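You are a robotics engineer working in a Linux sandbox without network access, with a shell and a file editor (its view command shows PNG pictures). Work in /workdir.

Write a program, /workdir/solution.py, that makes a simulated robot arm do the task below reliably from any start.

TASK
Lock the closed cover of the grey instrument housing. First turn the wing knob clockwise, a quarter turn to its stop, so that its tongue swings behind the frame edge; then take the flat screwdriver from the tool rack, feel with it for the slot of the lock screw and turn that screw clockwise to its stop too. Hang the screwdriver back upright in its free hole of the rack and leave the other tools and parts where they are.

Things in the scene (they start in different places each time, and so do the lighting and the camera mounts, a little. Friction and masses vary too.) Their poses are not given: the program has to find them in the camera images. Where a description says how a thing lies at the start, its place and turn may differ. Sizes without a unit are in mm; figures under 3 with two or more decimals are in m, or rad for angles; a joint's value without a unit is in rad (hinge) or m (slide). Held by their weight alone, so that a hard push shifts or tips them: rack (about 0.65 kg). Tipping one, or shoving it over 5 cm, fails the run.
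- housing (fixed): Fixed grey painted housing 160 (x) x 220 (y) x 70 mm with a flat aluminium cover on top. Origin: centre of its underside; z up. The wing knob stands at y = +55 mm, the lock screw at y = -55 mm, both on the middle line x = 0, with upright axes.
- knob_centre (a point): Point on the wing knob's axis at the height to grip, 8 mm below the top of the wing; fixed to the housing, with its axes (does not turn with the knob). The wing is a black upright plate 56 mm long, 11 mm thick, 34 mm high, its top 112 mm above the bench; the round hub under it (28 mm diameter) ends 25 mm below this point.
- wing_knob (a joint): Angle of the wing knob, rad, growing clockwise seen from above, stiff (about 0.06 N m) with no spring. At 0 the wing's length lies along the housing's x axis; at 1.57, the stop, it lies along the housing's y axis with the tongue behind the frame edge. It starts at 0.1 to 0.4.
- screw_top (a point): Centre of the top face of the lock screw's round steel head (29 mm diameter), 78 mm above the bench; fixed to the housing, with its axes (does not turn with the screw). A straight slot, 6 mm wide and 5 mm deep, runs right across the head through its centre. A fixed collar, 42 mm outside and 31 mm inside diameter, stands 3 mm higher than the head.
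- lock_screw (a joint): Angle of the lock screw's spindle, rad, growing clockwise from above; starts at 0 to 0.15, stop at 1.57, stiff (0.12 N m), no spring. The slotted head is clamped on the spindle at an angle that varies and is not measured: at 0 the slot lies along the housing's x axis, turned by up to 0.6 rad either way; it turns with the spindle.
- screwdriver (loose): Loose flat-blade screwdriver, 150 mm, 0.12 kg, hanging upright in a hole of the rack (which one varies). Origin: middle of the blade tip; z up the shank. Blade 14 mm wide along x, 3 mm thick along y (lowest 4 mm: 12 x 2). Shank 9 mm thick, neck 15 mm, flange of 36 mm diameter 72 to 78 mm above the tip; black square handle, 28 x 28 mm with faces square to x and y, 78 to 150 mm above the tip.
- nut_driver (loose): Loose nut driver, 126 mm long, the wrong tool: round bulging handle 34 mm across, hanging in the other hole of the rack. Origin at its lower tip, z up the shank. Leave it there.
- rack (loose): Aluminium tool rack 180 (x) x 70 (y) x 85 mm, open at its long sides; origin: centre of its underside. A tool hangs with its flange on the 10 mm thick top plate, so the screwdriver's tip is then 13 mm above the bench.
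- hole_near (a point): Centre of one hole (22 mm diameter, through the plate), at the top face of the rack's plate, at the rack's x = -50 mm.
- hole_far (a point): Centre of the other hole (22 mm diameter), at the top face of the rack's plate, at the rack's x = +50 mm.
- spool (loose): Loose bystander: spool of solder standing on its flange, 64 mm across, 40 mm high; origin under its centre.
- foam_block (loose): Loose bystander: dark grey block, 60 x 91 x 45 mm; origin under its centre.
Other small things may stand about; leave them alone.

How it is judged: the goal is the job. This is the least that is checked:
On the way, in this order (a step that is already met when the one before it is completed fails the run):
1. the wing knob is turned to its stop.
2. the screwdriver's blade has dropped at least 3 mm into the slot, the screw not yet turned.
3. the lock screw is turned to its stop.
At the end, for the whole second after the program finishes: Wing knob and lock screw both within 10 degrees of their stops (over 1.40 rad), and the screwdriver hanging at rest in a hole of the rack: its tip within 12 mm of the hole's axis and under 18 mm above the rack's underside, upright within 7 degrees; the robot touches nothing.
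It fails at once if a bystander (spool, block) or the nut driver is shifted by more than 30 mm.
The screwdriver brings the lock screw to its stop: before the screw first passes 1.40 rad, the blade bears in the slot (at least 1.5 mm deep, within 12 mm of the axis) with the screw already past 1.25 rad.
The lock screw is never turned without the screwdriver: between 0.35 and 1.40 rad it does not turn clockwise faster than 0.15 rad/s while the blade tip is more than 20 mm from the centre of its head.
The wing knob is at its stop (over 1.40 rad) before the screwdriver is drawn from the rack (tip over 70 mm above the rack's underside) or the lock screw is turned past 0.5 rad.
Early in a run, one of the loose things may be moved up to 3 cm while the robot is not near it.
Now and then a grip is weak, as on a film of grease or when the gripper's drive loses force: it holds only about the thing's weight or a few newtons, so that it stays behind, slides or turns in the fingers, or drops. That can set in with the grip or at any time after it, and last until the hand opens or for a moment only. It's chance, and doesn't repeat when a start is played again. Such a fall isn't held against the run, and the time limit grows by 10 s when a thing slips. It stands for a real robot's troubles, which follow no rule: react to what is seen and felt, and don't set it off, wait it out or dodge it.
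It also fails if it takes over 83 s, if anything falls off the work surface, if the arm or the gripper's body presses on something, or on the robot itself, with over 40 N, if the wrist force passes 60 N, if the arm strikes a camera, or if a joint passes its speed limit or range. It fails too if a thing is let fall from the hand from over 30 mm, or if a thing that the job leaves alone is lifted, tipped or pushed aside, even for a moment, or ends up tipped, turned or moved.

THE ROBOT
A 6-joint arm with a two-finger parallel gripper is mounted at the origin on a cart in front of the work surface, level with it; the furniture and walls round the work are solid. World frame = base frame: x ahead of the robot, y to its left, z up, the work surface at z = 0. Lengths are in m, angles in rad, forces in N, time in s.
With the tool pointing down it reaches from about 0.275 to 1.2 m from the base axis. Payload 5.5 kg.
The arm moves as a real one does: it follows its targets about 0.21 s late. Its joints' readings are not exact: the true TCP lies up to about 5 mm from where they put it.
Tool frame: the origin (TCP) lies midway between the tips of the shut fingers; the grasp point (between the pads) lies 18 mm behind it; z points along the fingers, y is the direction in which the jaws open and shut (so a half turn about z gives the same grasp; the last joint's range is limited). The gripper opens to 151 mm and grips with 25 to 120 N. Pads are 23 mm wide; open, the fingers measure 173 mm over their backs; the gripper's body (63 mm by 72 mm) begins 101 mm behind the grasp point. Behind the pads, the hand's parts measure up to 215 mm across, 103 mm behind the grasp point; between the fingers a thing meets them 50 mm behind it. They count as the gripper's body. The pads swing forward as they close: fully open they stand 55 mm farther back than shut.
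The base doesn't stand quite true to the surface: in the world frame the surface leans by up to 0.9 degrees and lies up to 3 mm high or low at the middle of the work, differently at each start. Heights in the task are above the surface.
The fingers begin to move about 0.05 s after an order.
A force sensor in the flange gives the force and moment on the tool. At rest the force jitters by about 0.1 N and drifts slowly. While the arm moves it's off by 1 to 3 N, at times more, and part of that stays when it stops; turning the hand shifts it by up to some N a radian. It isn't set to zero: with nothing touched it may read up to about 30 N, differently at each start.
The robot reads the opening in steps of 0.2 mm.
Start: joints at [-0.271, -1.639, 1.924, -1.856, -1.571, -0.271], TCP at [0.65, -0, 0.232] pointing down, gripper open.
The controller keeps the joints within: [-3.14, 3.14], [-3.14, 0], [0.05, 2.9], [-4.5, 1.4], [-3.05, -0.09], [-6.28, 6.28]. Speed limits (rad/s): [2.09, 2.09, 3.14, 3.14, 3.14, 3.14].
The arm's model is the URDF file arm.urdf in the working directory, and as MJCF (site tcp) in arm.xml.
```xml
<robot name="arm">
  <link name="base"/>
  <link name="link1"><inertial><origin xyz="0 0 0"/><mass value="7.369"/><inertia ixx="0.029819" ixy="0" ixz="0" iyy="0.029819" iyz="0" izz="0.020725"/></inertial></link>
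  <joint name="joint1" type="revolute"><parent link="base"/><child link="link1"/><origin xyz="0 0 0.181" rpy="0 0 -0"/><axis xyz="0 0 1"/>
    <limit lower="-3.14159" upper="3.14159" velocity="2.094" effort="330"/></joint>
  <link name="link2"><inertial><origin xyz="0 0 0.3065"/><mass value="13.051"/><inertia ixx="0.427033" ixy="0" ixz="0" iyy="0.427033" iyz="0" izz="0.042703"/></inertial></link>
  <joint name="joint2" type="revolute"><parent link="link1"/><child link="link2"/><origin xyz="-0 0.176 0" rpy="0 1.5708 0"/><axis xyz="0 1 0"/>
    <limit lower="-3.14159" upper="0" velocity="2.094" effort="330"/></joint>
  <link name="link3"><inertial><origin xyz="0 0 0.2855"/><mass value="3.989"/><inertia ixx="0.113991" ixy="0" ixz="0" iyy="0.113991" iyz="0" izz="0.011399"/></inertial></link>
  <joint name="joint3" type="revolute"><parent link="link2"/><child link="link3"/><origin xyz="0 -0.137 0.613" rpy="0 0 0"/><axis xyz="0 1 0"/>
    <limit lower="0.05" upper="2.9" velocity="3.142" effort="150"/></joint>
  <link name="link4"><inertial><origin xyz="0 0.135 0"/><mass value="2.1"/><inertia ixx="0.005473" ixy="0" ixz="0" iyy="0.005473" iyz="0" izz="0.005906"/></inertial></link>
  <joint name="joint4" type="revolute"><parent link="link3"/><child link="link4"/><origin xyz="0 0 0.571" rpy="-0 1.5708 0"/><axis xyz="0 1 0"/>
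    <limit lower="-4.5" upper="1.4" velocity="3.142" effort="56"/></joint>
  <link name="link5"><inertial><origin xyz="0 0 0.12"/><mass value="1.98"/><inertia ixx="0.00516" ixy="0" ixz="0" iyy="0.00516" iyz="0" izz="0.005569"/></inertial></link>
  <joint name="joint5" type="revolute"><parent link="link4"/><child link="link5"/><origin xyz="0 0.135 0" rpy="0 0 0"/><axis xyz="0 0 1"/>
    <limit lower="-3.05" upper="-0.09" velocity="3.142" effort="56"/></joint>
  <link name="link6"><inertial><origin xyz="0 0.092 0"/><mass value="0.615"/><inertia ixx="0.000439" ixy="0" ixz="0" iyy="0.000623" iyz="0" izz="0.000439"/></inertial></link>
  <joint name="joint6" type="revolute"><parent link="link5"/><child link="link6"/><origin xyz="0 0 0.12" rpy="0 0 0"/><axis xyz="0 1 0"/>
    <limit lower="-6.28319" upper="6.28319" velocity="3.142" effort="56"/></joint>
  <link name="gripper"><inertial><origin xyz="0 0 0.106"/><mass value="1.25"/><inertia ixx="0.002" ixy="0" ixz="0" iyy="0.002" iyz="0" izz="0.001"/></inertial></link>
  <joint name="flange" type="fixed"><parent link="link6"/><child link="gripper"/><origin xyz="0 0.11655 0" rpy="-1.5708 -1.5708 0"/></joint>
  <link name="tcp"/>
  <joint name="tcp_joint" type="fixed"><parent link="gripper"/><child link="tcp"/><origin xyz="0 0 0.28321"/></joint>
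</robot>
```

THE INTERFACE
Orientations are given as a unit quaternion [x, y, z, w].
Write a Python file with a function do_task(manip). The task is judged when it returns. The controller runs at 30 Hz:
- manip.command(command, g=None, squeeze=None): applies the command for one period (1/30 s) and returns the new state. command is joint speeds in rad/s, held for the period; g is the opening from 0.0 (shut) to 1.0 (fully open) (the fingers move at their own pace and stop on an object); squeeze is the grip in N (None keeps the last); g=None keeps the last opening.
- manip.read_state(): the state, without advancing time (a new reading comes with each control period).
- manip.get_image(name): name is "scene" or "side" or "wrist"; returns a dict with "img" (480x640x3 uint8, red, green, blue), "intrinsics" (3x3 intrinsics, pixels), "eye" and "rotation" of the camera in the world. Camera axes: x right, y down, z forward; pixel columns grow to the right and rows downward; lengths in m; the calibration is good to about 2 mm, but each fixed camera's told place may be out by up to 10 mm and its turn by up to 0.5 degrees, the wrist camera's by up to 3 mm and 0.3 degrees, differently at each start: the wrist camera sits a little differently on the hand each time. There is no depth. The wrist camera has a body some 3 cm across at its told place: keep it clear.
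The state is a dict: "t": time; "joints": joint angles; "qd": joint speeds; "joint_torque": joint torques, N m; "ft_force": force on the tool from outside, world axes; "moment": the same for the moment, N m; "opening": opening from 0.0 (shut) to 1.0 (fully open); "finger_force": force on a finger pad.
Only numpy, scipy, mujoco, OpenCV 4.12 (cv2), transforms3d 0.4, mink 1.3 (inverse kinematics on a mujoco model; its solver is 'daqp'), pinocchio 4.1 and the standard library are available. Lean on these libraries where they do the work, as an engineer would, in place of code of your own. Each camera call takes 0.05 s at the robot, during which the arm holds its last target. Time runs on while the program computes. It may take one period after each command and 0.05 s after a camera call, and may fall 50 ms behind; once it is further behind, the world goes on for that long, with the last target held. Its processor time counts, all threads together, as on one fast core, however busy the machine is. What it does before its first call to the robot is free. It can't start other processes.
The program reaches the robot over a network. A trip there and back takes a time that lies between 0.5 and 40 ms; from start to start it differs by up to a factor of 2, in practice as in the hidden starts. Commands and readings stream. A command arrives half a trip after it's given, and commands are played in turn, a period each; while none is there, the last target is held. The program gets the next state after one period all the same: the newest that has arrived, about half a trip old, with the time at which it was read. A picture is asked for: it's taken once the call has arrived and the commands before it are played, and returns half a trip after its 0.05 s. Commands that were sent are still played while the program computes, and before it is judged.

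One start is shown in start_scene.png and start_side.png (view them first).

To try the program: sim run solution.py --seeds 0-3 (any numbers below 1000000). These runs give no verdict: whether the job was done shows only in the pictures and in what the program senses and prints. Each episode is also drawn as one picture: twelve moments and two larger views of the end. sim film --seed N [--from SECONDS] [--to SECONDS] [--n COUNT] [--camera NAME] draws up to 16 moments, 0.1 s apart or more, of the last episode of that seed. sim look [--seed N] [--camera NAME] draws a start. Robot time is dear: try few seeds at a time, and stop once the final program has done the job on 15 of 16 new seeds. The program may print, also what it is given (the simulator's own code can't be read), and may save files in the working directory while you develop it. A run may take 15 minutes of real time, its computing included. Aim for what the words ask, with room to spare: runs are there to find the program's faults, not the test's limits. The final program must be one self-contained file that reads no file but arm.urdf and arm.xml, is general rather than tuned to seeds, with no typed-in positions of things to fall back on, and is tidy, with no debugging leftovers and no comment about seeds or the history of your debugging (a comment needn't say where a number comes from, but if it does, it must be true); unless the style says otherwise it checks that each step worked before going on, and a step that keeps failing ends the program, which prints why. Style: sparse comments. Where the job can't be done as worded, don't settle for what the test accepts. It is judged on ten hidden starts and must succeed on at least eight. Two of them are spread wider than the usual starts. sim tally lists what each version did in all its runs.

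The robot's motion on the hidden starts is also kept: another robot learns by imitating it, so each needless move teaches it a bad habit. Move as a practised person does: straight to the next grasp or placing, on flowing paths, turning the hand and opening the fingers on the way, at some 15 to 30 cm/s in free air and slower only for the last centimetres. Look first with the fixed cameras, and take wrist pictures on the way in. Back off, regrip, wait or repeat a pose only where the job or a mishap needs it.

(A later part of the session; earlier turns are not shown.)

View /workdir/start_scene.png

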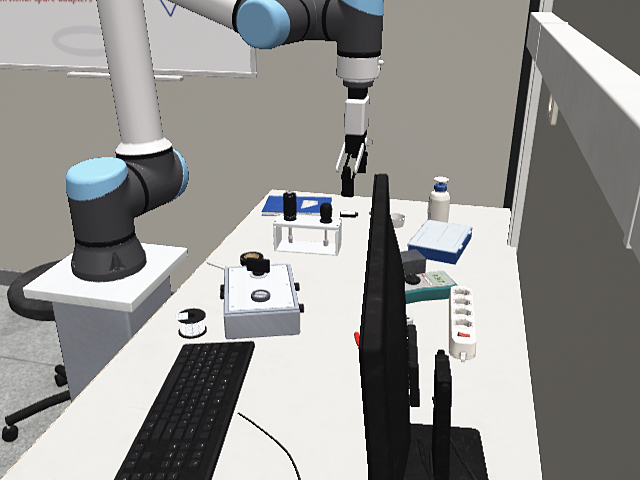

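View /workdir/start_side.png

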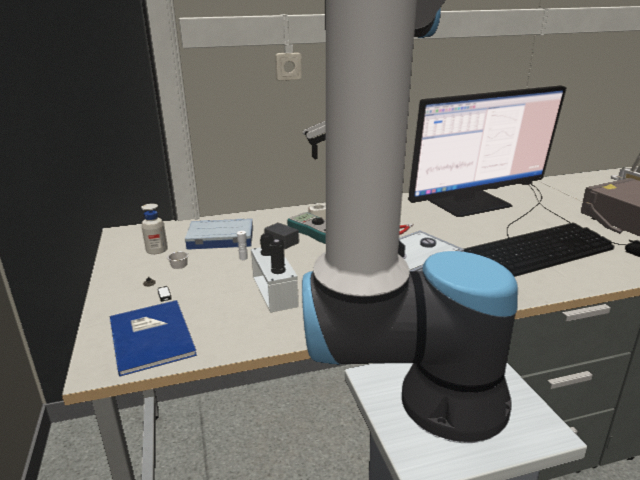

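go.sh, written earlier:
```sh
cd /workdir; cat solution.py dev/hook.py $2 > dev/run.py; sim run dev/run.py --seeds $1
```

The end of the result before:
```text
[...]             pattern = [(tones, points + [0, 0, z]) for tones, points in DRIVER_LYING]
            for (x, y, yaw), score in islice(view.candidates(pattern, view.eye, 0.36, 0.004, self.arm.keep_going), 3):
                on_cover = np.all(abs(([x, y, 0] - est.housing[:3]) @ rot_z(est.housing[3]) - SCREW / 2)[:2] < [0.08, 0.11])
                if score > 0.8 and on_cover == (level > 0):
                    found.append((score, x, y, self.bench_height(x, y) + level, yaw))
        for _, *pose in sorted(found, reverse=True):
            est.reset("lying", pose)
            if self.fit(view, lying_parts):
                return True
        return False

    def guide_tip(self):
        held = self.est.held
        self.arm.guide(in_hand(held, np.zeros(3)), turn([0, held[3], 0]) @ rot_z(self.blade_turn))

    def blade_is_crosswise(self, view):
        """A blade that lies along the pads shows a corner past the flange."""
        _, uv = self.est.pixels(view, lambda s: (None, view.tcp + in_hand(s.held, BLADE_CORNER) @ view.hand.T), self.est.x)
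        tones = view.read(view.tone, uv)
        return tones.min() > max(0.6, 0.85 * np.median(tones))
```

```bash
cd /workdir; PYTHONPATH=dev python - <<'E'
from ed import Ed
e=Ed()
e.rep('        self.rgb = shot["img"]\n','');e.rep("cv2.split(self.rgb)",'cv2.split(shot["img"])')
e.t=e.t.replace("((-1, 0.35),","(DUSKY,").replace("((0.4, 9),","(NOT_DUSKY,").replace("((0.55, 9),","(STEEL,").replace("((0.5, 9),","(STEEL,").replace("((-1, 0.65),","(NOT_BRIGHT,")
e.rep("COVER_PATTERN = [","DUSKY, NOT_DUSKY, STEEL, NOT_BRIGHT = (-1, 0.35), (0.4, 9), (0.5, 9), (-1, 0.65)\nCOVER_PATTERN = [")
e.rep('''            at_stop = yaw < end + 0.12 and (rise > 0.08 or load[2] > press + 10) or yaw < end - 0.35
''','''            hard = rise > 0.08 if yaws[-1] - yaws[0] > 0.55 else load[5] > 0.32
            at_stop = (yaw < end + 0.06 and (hard or load[2] > press + 10)) or yaw < end - 0.35
''')
e.rep("so the stop is told by a steep rise","so after a long turn the stop is told by a steep rise")
e.rep('"""Turn clockwise to the stop, expected at the yaw end. Gives False if the fingers are prised apart or the turn jams early."""','"""Turn clockwise to the stop, expected at the yaw end. Gives False if the fingers give way or it jams early."""')
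e.rep('''                    self.blade_turn += np.round((self.over_slot(0)[3] - arm.pose[3]) / (np.pi / 2)) * np.pi / 2
                    self.guide_tip()
                    return self.depth() > 0
''','''                    if self.depth() < 0.0015:
                        return False
                    self.blade_turn += np.round((self.over_slot(0)[3] - arm.pose[3]) / (np.pi / 2)) * np.pi / 2
                    self.guide_tip()
                    return True
''')
e.rep("        return any(self.measure_hanging(self.look(), 0.04) for _ in range(2))\n",'''        self.est.reset("rack", self.est.rack, RACK_NUDGE)
        self.est.reset("hanging", 0)
        return self.measure_handle(self.look()) or self.measure_hanging(self.look(), 0.04)
''')
e.rep("[0.1, 0.1, 0.3, 0.1])","RACK_NUDGE)")
e.rep("SLANTED_GRIP = 1.25\n","SLANTED_GRIP = 1.25\nRACK_NUDGE = [0.1, 0.1, 0.3, 0.1]\n")
e.rep('''        Job(manip).run()
        print("done: knob and screw are at their stops and the screwdriver hangs in the rack")
    except Failure as reason:
        print("stopped:", reason)
''','''        job.run()
    except Failure as reason:
        print("stopped:", reason)
    else:
        print(f"done: knob at {-job.est.wing[0]:.2f} rad, screw turned by {job.slot_at_start - job.est.slot[0]:.2f} rad, "
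              f"screwdriver hanging {1000 * np.hypot(*job.est.hanging[:2]):.1f} mm from the middle of its hole")
''')
e.rep("def do_task(manip):\n","def do_task(manip):\n    job = Job(manip)\n")
e.save()
E
cat >> dev/hook.py <<'E'
_tw=Arm.twist
def _tw2(self,end,*a):
    r=_tw(self,end,*a);note('twist',r,self.pose[3]-end,self.state['t']);return r
Arm.twist=_tw2
_fs=Job.feel_for_slot
def _fs2(self):
    r=_fs(self);note('depth',r[0],self.depth(),self.arm.state['t']);return r
Job.feel_for_slot=_fs2
E
(sh dev/go.sh 40,42 dev/slip.py; sh dev/go.sh 3,8) | grep -v -e drawn -e printed; python dev/prof.py 87502 87179
```

View /workdir/pics/h.png

```text
seed 40: ran (21.5 s, 0.09 s of it while the program computed)
  peaks (forces smoothed over 0.04 s; joint_speed as a share of its limit): {'wrist_N': 28.77, 'joint_speed': 0.45}
    twist True -0.0101 4.3833
    depth True 0.0053 12.2083
    twist True 0.0054 14.175
    inject ('carry', 2, 0.5, 0.17) 15.4583
    the grip on the screwdriver has changed
    the grip on the screwdriver has changed
    done: knob at 1.57 rad, screw turned by 1.45 rad, screwdriver hanging 0.5 mm from the middle of its hole
    tag 91045
seed 42: ran (43.38 s)
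  peaks (forces smoothed over 0.04 s; joint_speed as a share of its limit): {'wrist_N': 20.56, 'joint_speed': 0.76}
    twist True -0.0162 4.2917
    depth True 0.0059 13.6833
    twist True 0.0054 15.65
    inject ('carry', 2, 1.0, 0.3) 17.4333
    the grip on the screwdriver has changed
    the screwdriver is not in the hand
    the grip on the screwdriver has changed
    the screwdriver is not in the hand
    done: knob at 1.58 rad, screw turned by 1.44 rad, screwdriver hanging 1.4 mm from the middle of its hole
    tag 89093
2 run
seed 3: ran (22.87 s)
  peaks (forces smoothed over 0.04 s; joint_speed as a share of its limit): {'wrist_N': 11.59, 'joint_speed': 0.5}
    twist True -0.0117 4.125
    depth True 0.0055 13.325
    twist True -0.016 15.3583
    done: knob at 1.57 rad, screw turned by 1.46 rad, screwdriver hanging 0.5 mm from the middle of its hole
    tag 87502
seed 8: ran (20.91 s)
  peaks (forces smoothed over 0.04 s; joint_speed as a share of its limit): {'wrist_N': 17.35, 'joint_speed': 0.44}
    twist True -0.0102 4.225
    depth True 0.0064 12.0167
    twist True -0.0265 14.0833
    done: knob at 1.58 rad, screw turned by 1.46 rad, screwdriver hanging 0.3 mm from the middle of its hole
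    tag 87179
2 run
```

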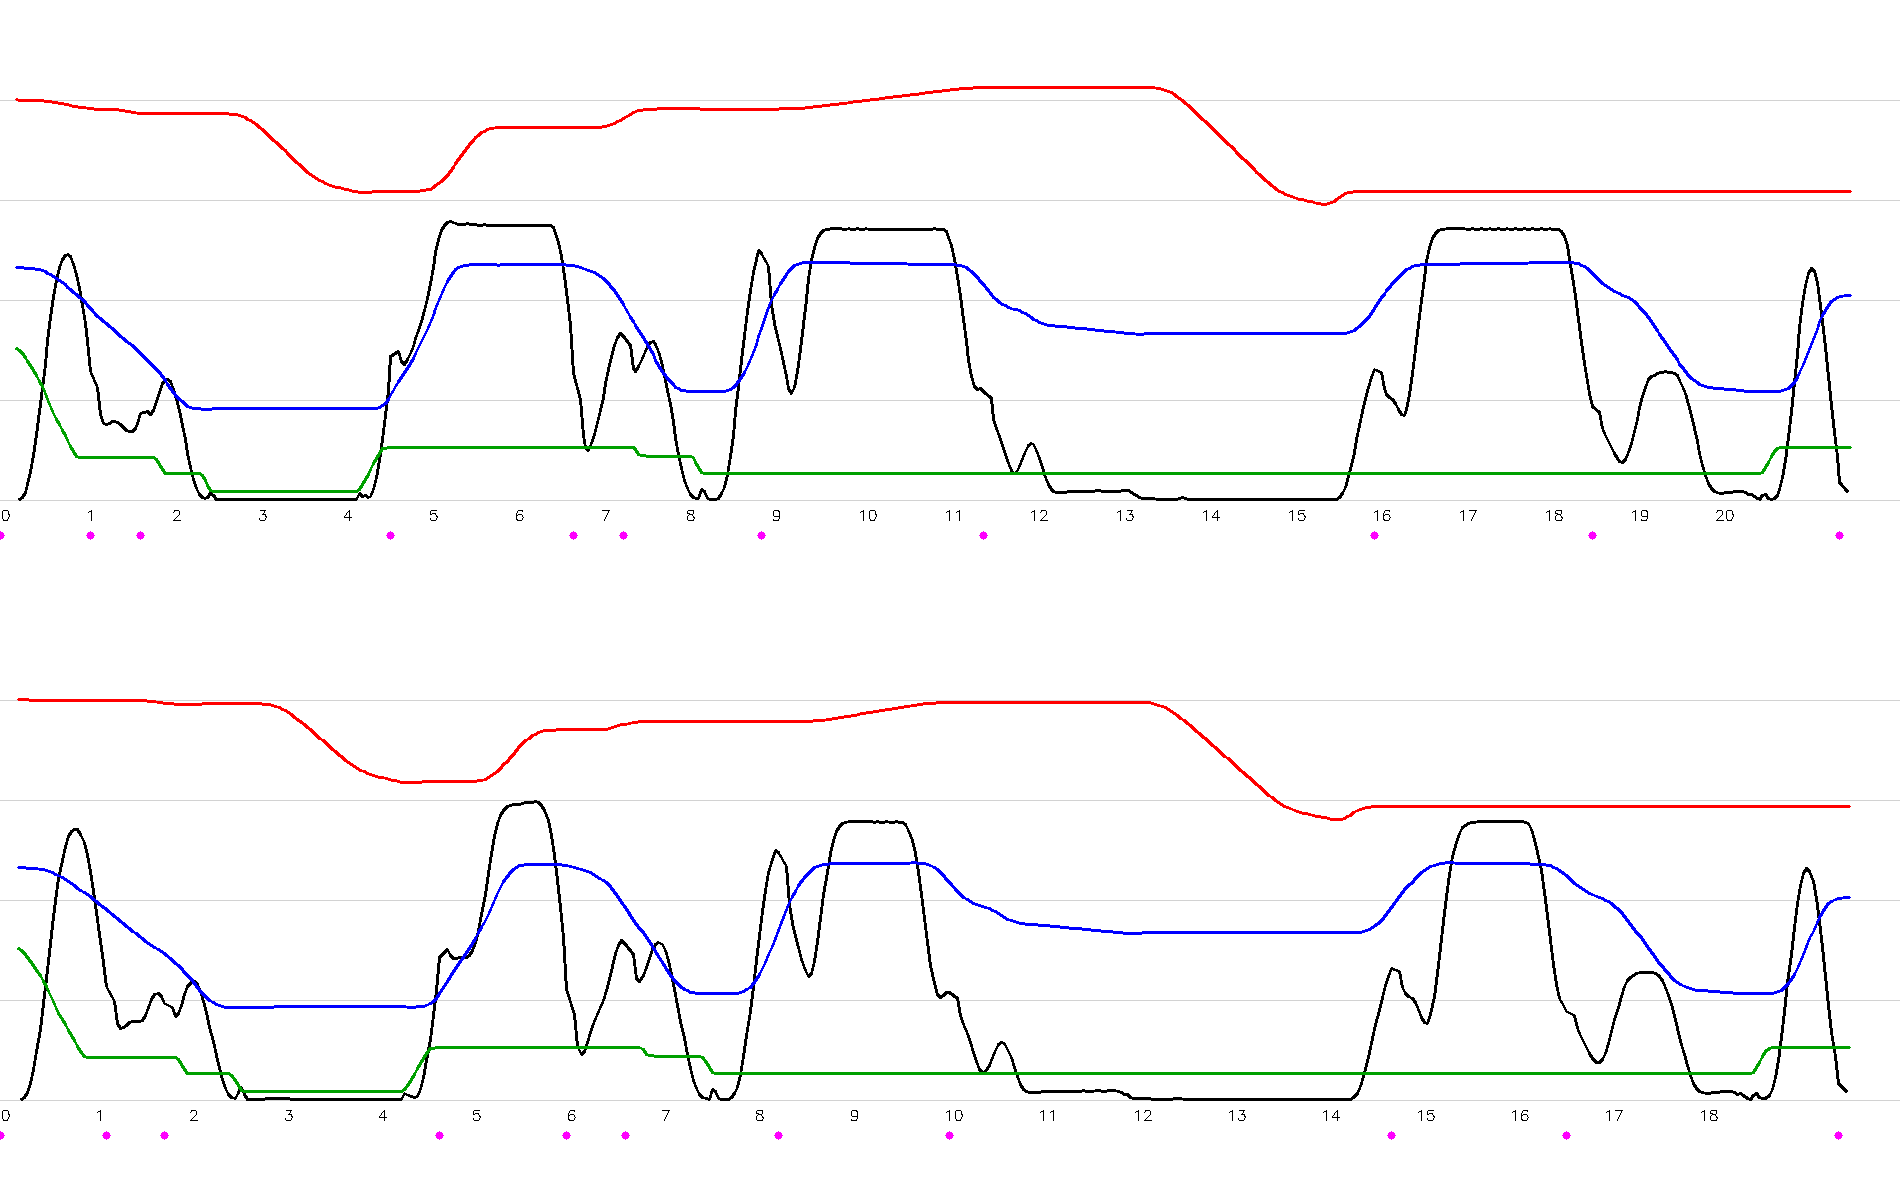

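```bash
cd /workdir; PYTHONPATH=dev python - <<'E'
from ed import Ed
e=Ed()
e.rep('''            arm.aim(over(height), 0.55 + (arm.goal()[2] - over(height)[2]) / 0.2)
            arm.finish(0.35)
''','''            change = abs(over(height) - arm.goal())
            arm.aim(over(height), 0.7 + max(change[2] / 0.2, change[3] / 1.6))
            arm.finish(0.5)
''')
e.save()
E
grep -n -i -e note -e seed -e pickle solution.py; sim run solution.py --seeds 1000-1007 | grep -v -e printed
```

```text
seed 1000: ran (21.97 s)
  peaks (forces smoothed over 0.04 s; joint_speed as a share of its limit): {'wrist_N': 12.95, 'joint_speed': 0.48}
    done: knob at 1.58 rad, screw turned by 1.46 rad, screwdriver hanging 0.3 mm from the middle of its hole
seed 1001: ran (20.21 s)
  peaks (forces smoothed over 0.04 s; joint_speed as a share of its limit): {'wrist_N': 22.57, 'joint_speed': 0.51}
    done: knob at 1.58 rad, screw turned by 1.55 rad, screwdriver hanging 0.5 mm from the middle of its hole
seed 1002: ran (23.13 s)
  peaks (forces smoothed over 0.04 s; joint_speed as a share of its limit): {'wrist_N': 28.67, 'joint_speed': 0.84}
    done: knob at 1.58 rad, screw turned by 1.53 rad, screwdriver hanging 0.0 mm from the middle of its hole
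seed 1003: ran (22.25 s, 0.05 s of it while the program computed)
  peaks (forces smoothed over 0.04 s; joint_speed as a share of its limit): {'wrist_N': 11.83, 'joint_speed': 0.55}
    done: knob at 1.57 rad, screw turned by 1.45 rad, screwdriver hanging 0.7 mm from the middle of its hole
seed 1004: ran (20.97 s)
  peaks (forces smoothed over 0.04 s; joint_speed as a share of its limit): {'wrist_N': 12.41, 'joint_speed': 0.58}
    done: knob at 1.57 rad, screw turned by 1.43 rad, screwdriver hanging 0.8 mm from the middle of its hole
seed 1005: ran (22.97 s)
  peaks (forces smoothed over 0.04 s; joint_speed as a share of its limit): {'wrist_N': 15.61, 'joint_speed': 0.45}
    done: knob at 1.57 rad, screw turned by 1.43 rad, screwdriver hanging 0.3 mm from the middle of its hole
seed 1006: ran (21.24 s)
  peaks (forces smoothed over 0.04 s; joint_speed as a share of its limit): {'wrist_N': 17.61, 'joint_speed': 0.48}
    done: knob at 1.58 rad, screw turned by 1.53 rad, screwdriver hanging 0.4 mm from the middle of its hole
seed 1007: ran (21.71 s)
  peaks (forces smoothed over 0.04 s; joint_speed as a share of its limit): {'wrist_N': 24.53, 'joint_speed': 0.56}
    done: knob at 1.58 rad, screw turned by 1.43 rad, screwdriver hanging 0.4 mm from the middle of its hole
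seed 1000 drawn, picture: /workdir/pics/film_99_1000.png
seed 1001 drawn, picture: /workdir/pics/film_99_1001.png
seed 1002 drawn, picture: /workdir/pics/film_99_1002.png
seed 1003 drawn, picture: /workdir/pics/film_99_1003.png
seed 1004 drawn, picture: /workdir/pics/film_99_1004.png
seed 1005 drawn, picture: /workdir/pics/film_99_1005.png
seed 1006 drawn, picture: /workdir/pics/film_99_1006.png
seed 1007 drawn, picture: /workdir/pics/film_99_1007.png
8 run
```

View /workdir/pics/film_99_1002.png

```bash
cd /workdir; sim film --seed 1002 --from 5.5 --to 10 --n 16 --camera wrist
```

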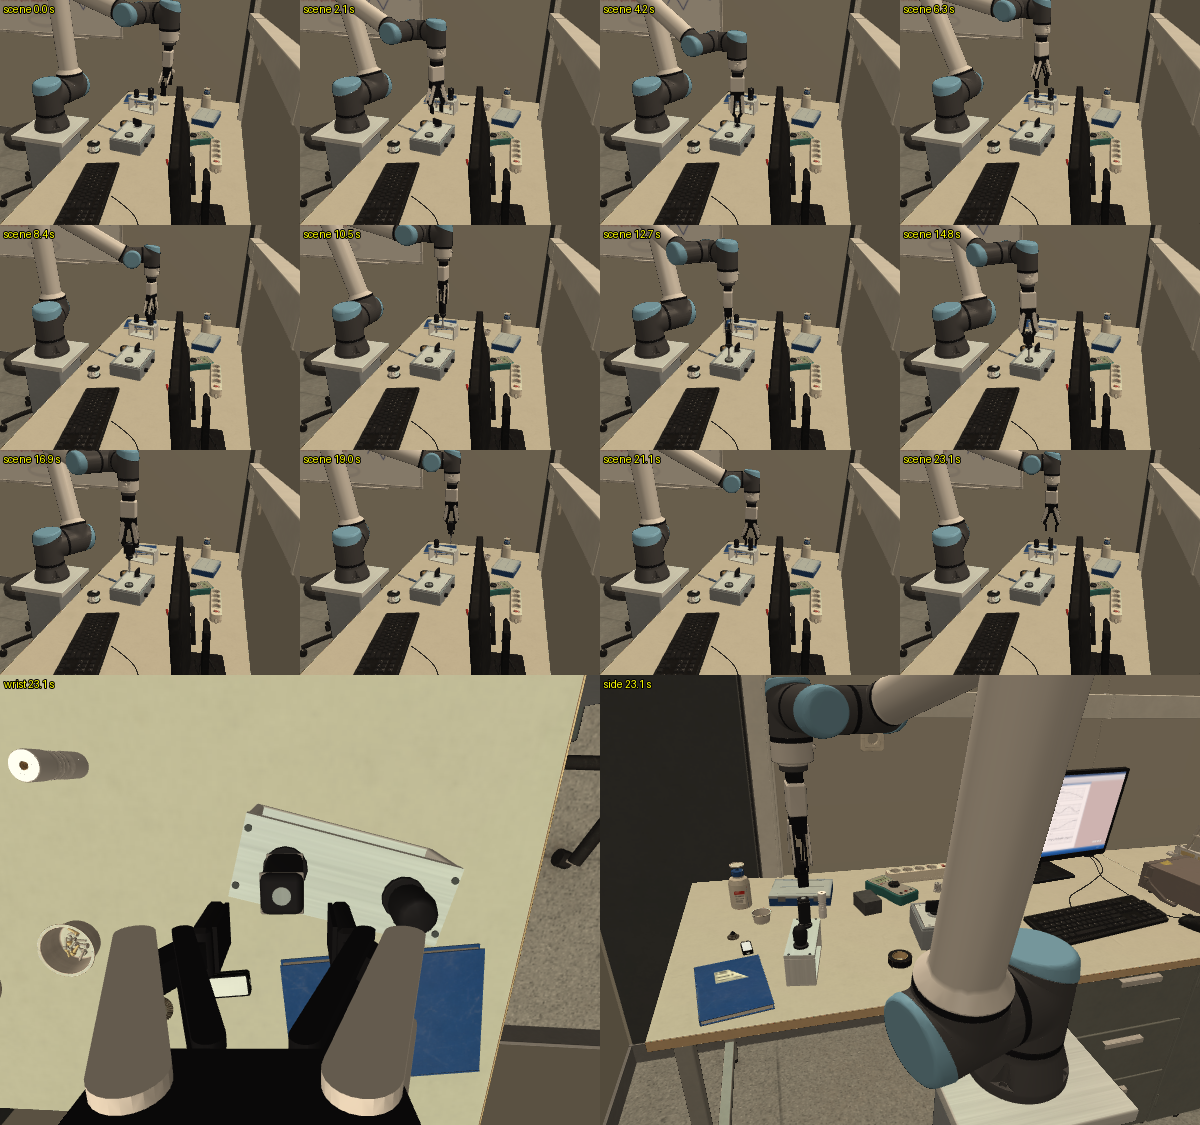

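```text
picture: /workdir/pics/part_1_1002.png
```

View /workdir/pics/part_1_1002.png

```bash
cd /workdir && md5sum solution.py && wc -l solution.py && sim run solution.py --seeds 1008-1015
```

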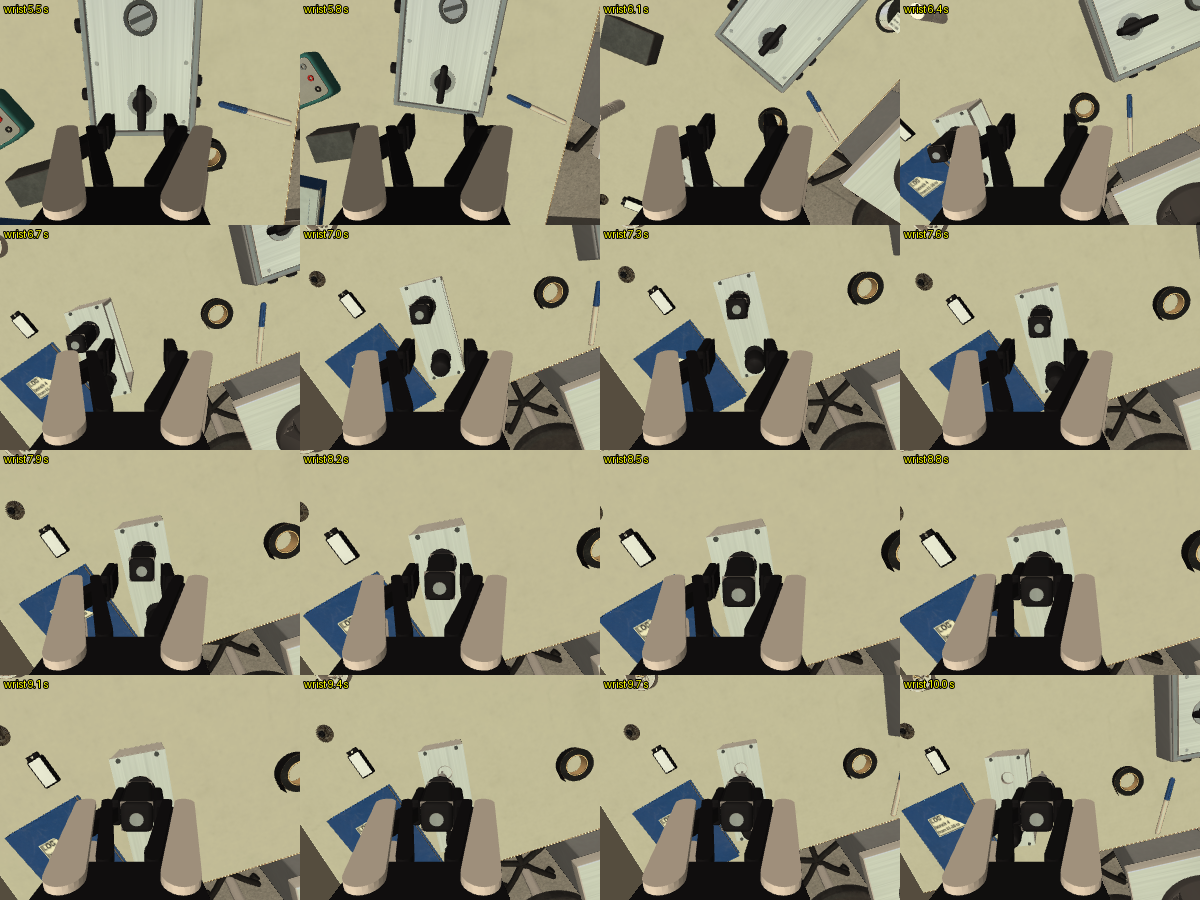

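```text
a0bd4308d70e4dfc0b7b0a62f5863ea6  solution.py
1149 solution.py
seed 1008: ran (22.81 s)
  peaks (forces smoothed over 0.04 s; joint_speed as a share of its limit): {'wrist_N': 10.91, 'joint_speed': 0.63}
  printed:
    done: knob at 1.57 rad, screw turned by 1.52 rad, screwdriver hanging 0.4 mm from the middle of its hole
seed 1009: ran (20.98 s)
  peaks (forces smoothed over 0.04 s; joint_speed as a share of its limit): {'wrist_N': 19.15, 'joint_speed': 0.46}
  printed:
    done: knob at 1.57 rad, screw turned by 1.55 rad, screwdriver hanging 0.5 mm from the middle of its hole
seed 1010: ran (22.23 s)
  peaks (forces smoothed over 0.04 s; joint_speed as a share of its limit): {'wrist_N': 13.93, 'joint_speed': 0.47}
  printed:
    done: knob at 1.58 rad, screw turned by 1.55 rad, screwdriver hanging 0.1 mm from the middle of its hole
seed 1011: ran (23.34 s)
  peaks (forces smoothed over 0.04 s; joint_speed as a share of its limit): {'wrist_N': 11.44, 'joint_speed': 0.51}
  printed:
    done: knob at 1.58 rad, screw turned by 1.48 rad, screwdriver hanging 0.8 mm from the middle of its hole
seed 1012: ran (23.72 s)
  peaks (forces smoothed over 0.04 s; joint_speed as a share of its limit): {'wrist_N': 23.04, 'joint_speed': 0.44}
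  printed:
    the grip on the screwdriver has changed
    renewing the grip
    done: knob at 1.57 rad, screw turned by 1.53 rad, screwdriver hanging 0.6 mm from the middle of its hole
seed 1013: ran (20.45 s)
  peaks (forces smoothed over 0.04 s; joint_speed as a share of its limit): {'wrist_N': 20.29, 'joint_speed': 0.49}
  printed:
    done: knob at 1.58 rad, screw turned by 1.52 rad, screwdriver hanging 0.2 mm from the middle of its hole
seed 1014: ran (20.0 s, 0.06 s of it while the program computed)
  peaks (forces smoothed over 0.04 s; joint_speed as a share of its limit): {'wrist_N': 14.11, 'joint_speed': 0.44}
  printed:
    done: knob at 1.57 rad, screw turned by 1.46 rad, screwdriver hanging 0.7 mm from the middle of its hole
seed 1015: ran (20.75 s)
  peaks (forces smoothed over 0.04 s; joint_speed as a share of its limit): {'wrist_N': 17.03, 'joint_speed': 0.48}
  printed:
    done: knob at 1.58 rad, screw turned by 1.43 rad, screwdriver hanging 0.3 mm from the middle of its hole
seed 1008 drawn, picture: /workdir/pics/film_107_1008.png
seed 1009 drawn, picture: /workdir/pics/film_107_1009.png
seed 1010 drawn, picture: /workdir/pics/film_107_1010.png
seed 1011 drawn, picture: /workdir/pics/film_107_1011.png
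seed 1012 drawn, picture: /workdir/pics/film_107_1012.png
seed 1013 drawn, picture: /workdir/pics/film_107_1013.png
seed 1014 drawn, picture: /workdir/pics/film_107_1014.png
seed 1015 drawn, picture: /workdir/pics/film_107_1015.png
8 run
```

View /workdir/pics/film_107_1012.png

```bash
cd /workdir && sim tally | tail -15; ls pics | grep -E '_10(0|1)[0-9]'; python -c "
import cv2;print(cv2.imread('pics/film_107_1012.png').shape)"; grep -nE '#|open\(|imwrite|seed|np\.save' solution.py | head -60; grep -nE '^(import|from)' solution.py
```

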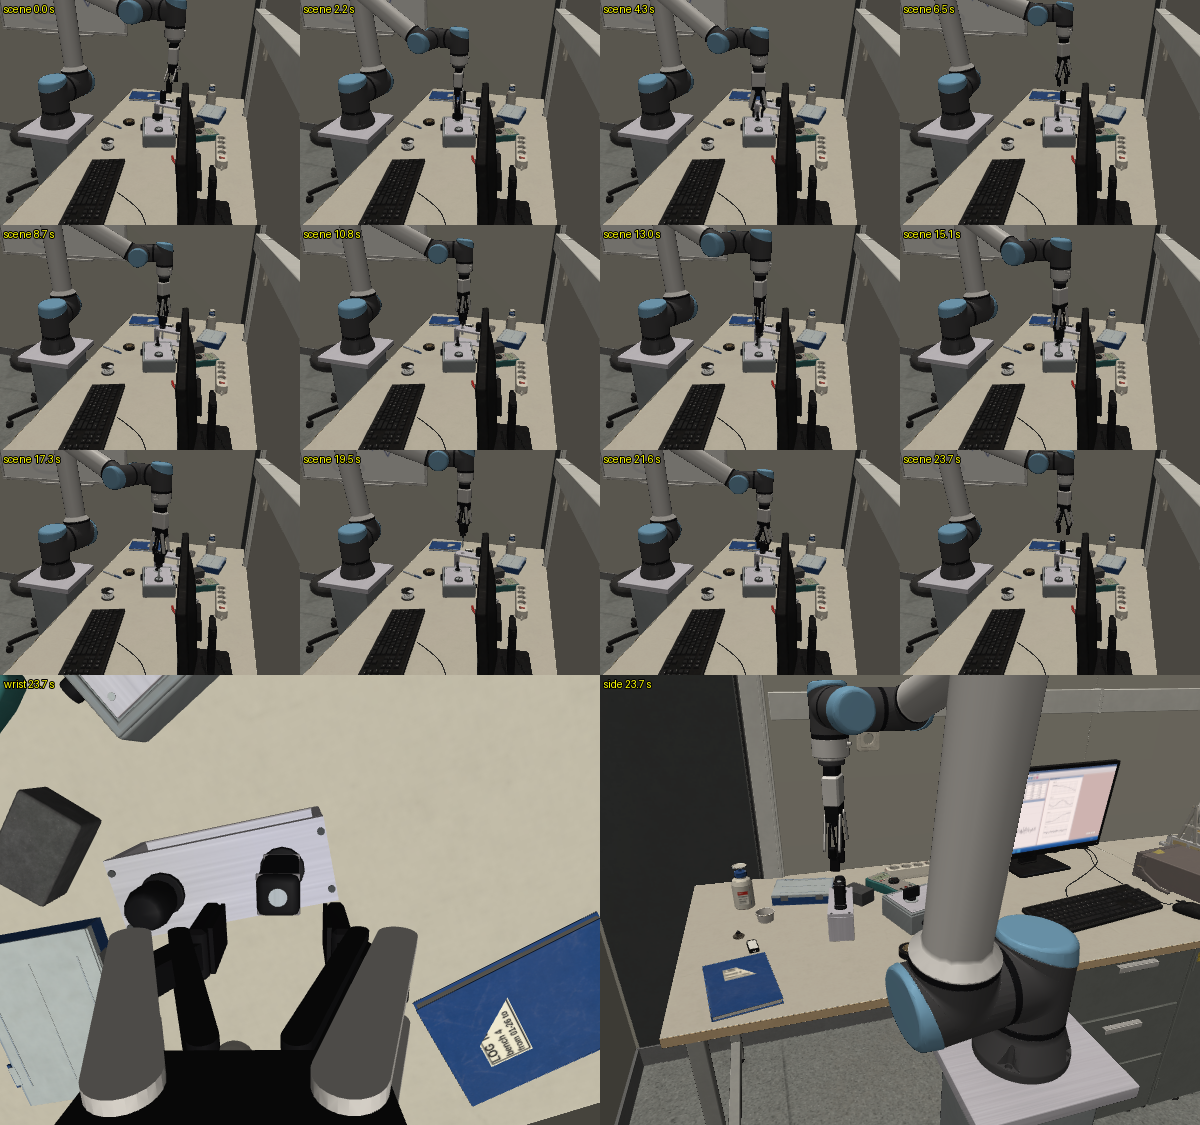

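```text
versions 1-3: 12 runs
version 4, dev/run.py: 4 runs, on seeds 0-3; peak wrist force 0 N, highest fall 0 mm, largest shift of a thing to be left alone 0 mm
version 5, dev/run.py: 2 runs, on seeds 0-1; peak wrist force 23 N, highest fall 0 mm, largest shift of a thing to be left alone 0 mm
version 6, dev/run.py: 4 runs, on seeds 0-3; peak wrist force 18 N, highest fall 0 mm, largest shift of a thing to be left alone 0 mm
version 7, dev/run.py: 8 runs, on seeds 2-9; peak wrist force 54 N, highest fall 0 mm, largest shift of a thing to be left alone 0 mm
version 8, dev/grab.py: 32 runs, on seeds 8-39; peak wrist force 0 N, highest fall 0 mm, largest shift of a thing to be left alone 0 mm
version 9, dev/run.py: 10 runs, on seeds 5-6,8,10-13,18,20,29; peak wrist force 28 N, highest fall 0 mm, largest shift of a thing to be left alone 0 mm
version 10, dev/run.py: 6 runs, on seeds 40-45; peak wrist force 61 N, highest fall 151 mm, largest shift of a thing to be left alone 2 mm
version 11, dev/run.py: 3 runs, on seeds 41-43; peak wrist force 32 N, highest fall 115 mm, largest shift of a thing to be left alone 237 mm
version 12, dev/run.py: 6 runs, on seeds 40-45; peak wrist force 66 N, highest fall 67 mm, largest shift of a thing to be left alone 1 mm
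version 13, dev/run.py: 2 runs, on seeds 40,42; peak wrist force 29 N, highest fall 105 mm, largest shift of a thing to be left alone 0 mm
version 14, dev/run.py: 2 runs, on seeds 3,8; peak wrist force 17 N, highest fall 0 mm, largest shift of a thing to be left alone 0 mm
version 15, solution.py as it stands: 16 runs, on seeds 1000-1015; peak wrist force 29 N, highest fall 0 mm, largest shift of a thing to be left alone 0 mm
film_107_1008.png
film_107_1009.png
film_107_1010.png
film_107_1011.png
film_107_1012.png
film_107_1013.png
film_107_1014.png
film_107_1015.png
film_99_1000.png
film_99_1001.png
film_99_1002.png
film_99_1003.png
film_99_1004.png
film_99_1005.png
film_99_1006.png
film_99_1007.png
part_1_1002.png
(1125, 1200, 3)
21:# The housing's frame is put on the knob's axis, the rack's on the screwdriver's hole with x towards the other hole.
49:# Geometry
100:# Finding things: patterns of points, each group with the range of tones it should show
149:# Axis, dark points and light points of the parts that turn.
233:# Measuring things: convex parts as (shade against the background, layer, points). Parts of a layer hide each other's edges.
282:# Lying on its flange and the end of its handle, with the place to grip over the origin and the handle along x.
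394:# Moving. A pose is (x, y, z, yaw, lean about x, lean about y); the hand's frame is taken upright, z away from the fingertips.
524:    def open(self, width):
566:            # The torque reading drifts as the hand turns, so after a long turn the stop is told by a steep rise.
590:    # Looking
743:    # Places
773:    # Steps
778:        arm.open(0.042)
798:            arm.open(0.026)
804:            arm.open(0.052)
831:        # From farther back the fingers hide none of the rack.
865:        arm.open(0.044)
874:        arm.open(0.036)
1017:        arm.open(0.052)
1051:        arm.open(0.046)
1069:            # The tip lies under the rack's plate: draw it out before lifting.
1101:        arm.open(0.052)
2:import time
3:from itertools import islice
4:from types import SimpleNamespace
6:import cv2
7:import mujoco
8:import numpy as np
9:from scipy.ndimage import map_coordinates
10:from scipy.spatial.transform import Rotation
```

```bash
cd /workdir && python -c "
import cv2,glob,numpy as np
fs=sorted(glob.glob('pics/film_*_10[01][0-9].png'),key=lambda f:f[-8:])
t=[cv2.putText(cv2.resize(cv2.imread(f)[675:,:600],(400,300),interpolation=cv2.INTER_AREA),f[-8:-4],(320,20),0,.7,(0,0,255),2) for f in fs]
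cv2.imwrite('pics/ends.png',np.vstack([np.hstack(t[i:i+4]) for i in range(0,16,4)]))"
```

View /workdir/pics/ends.png

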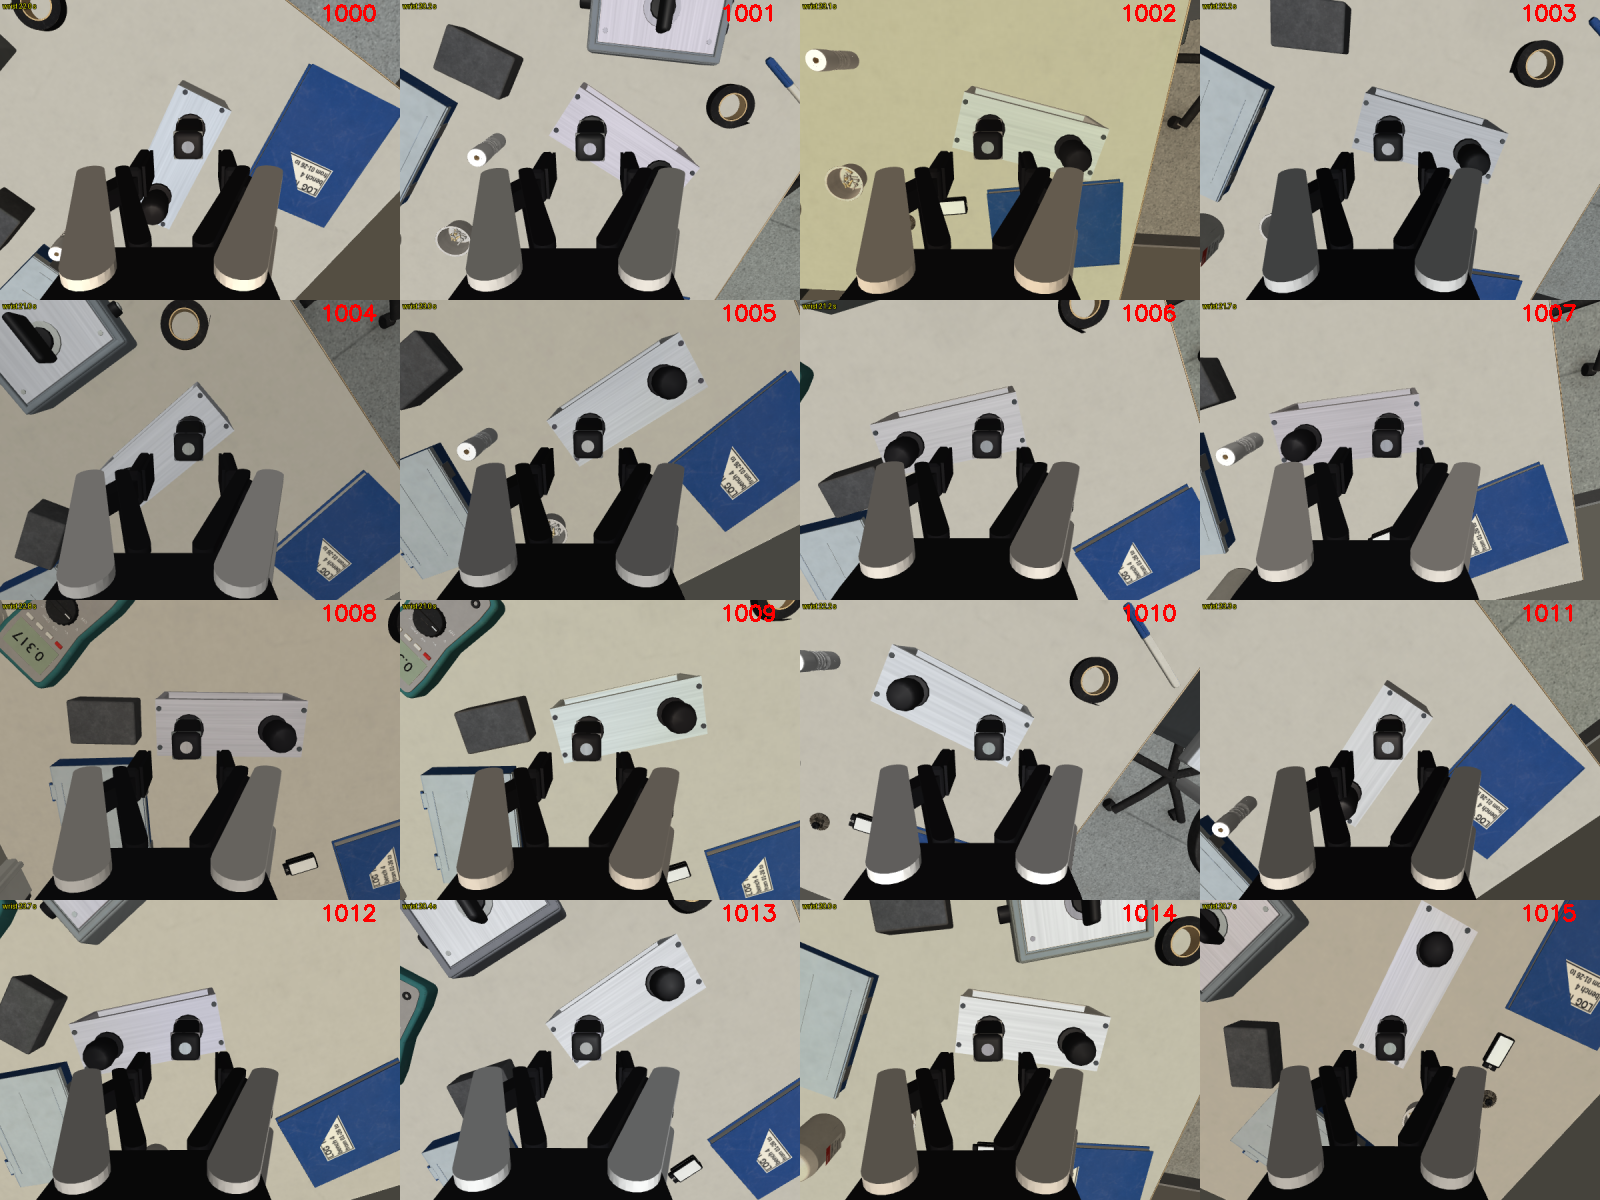

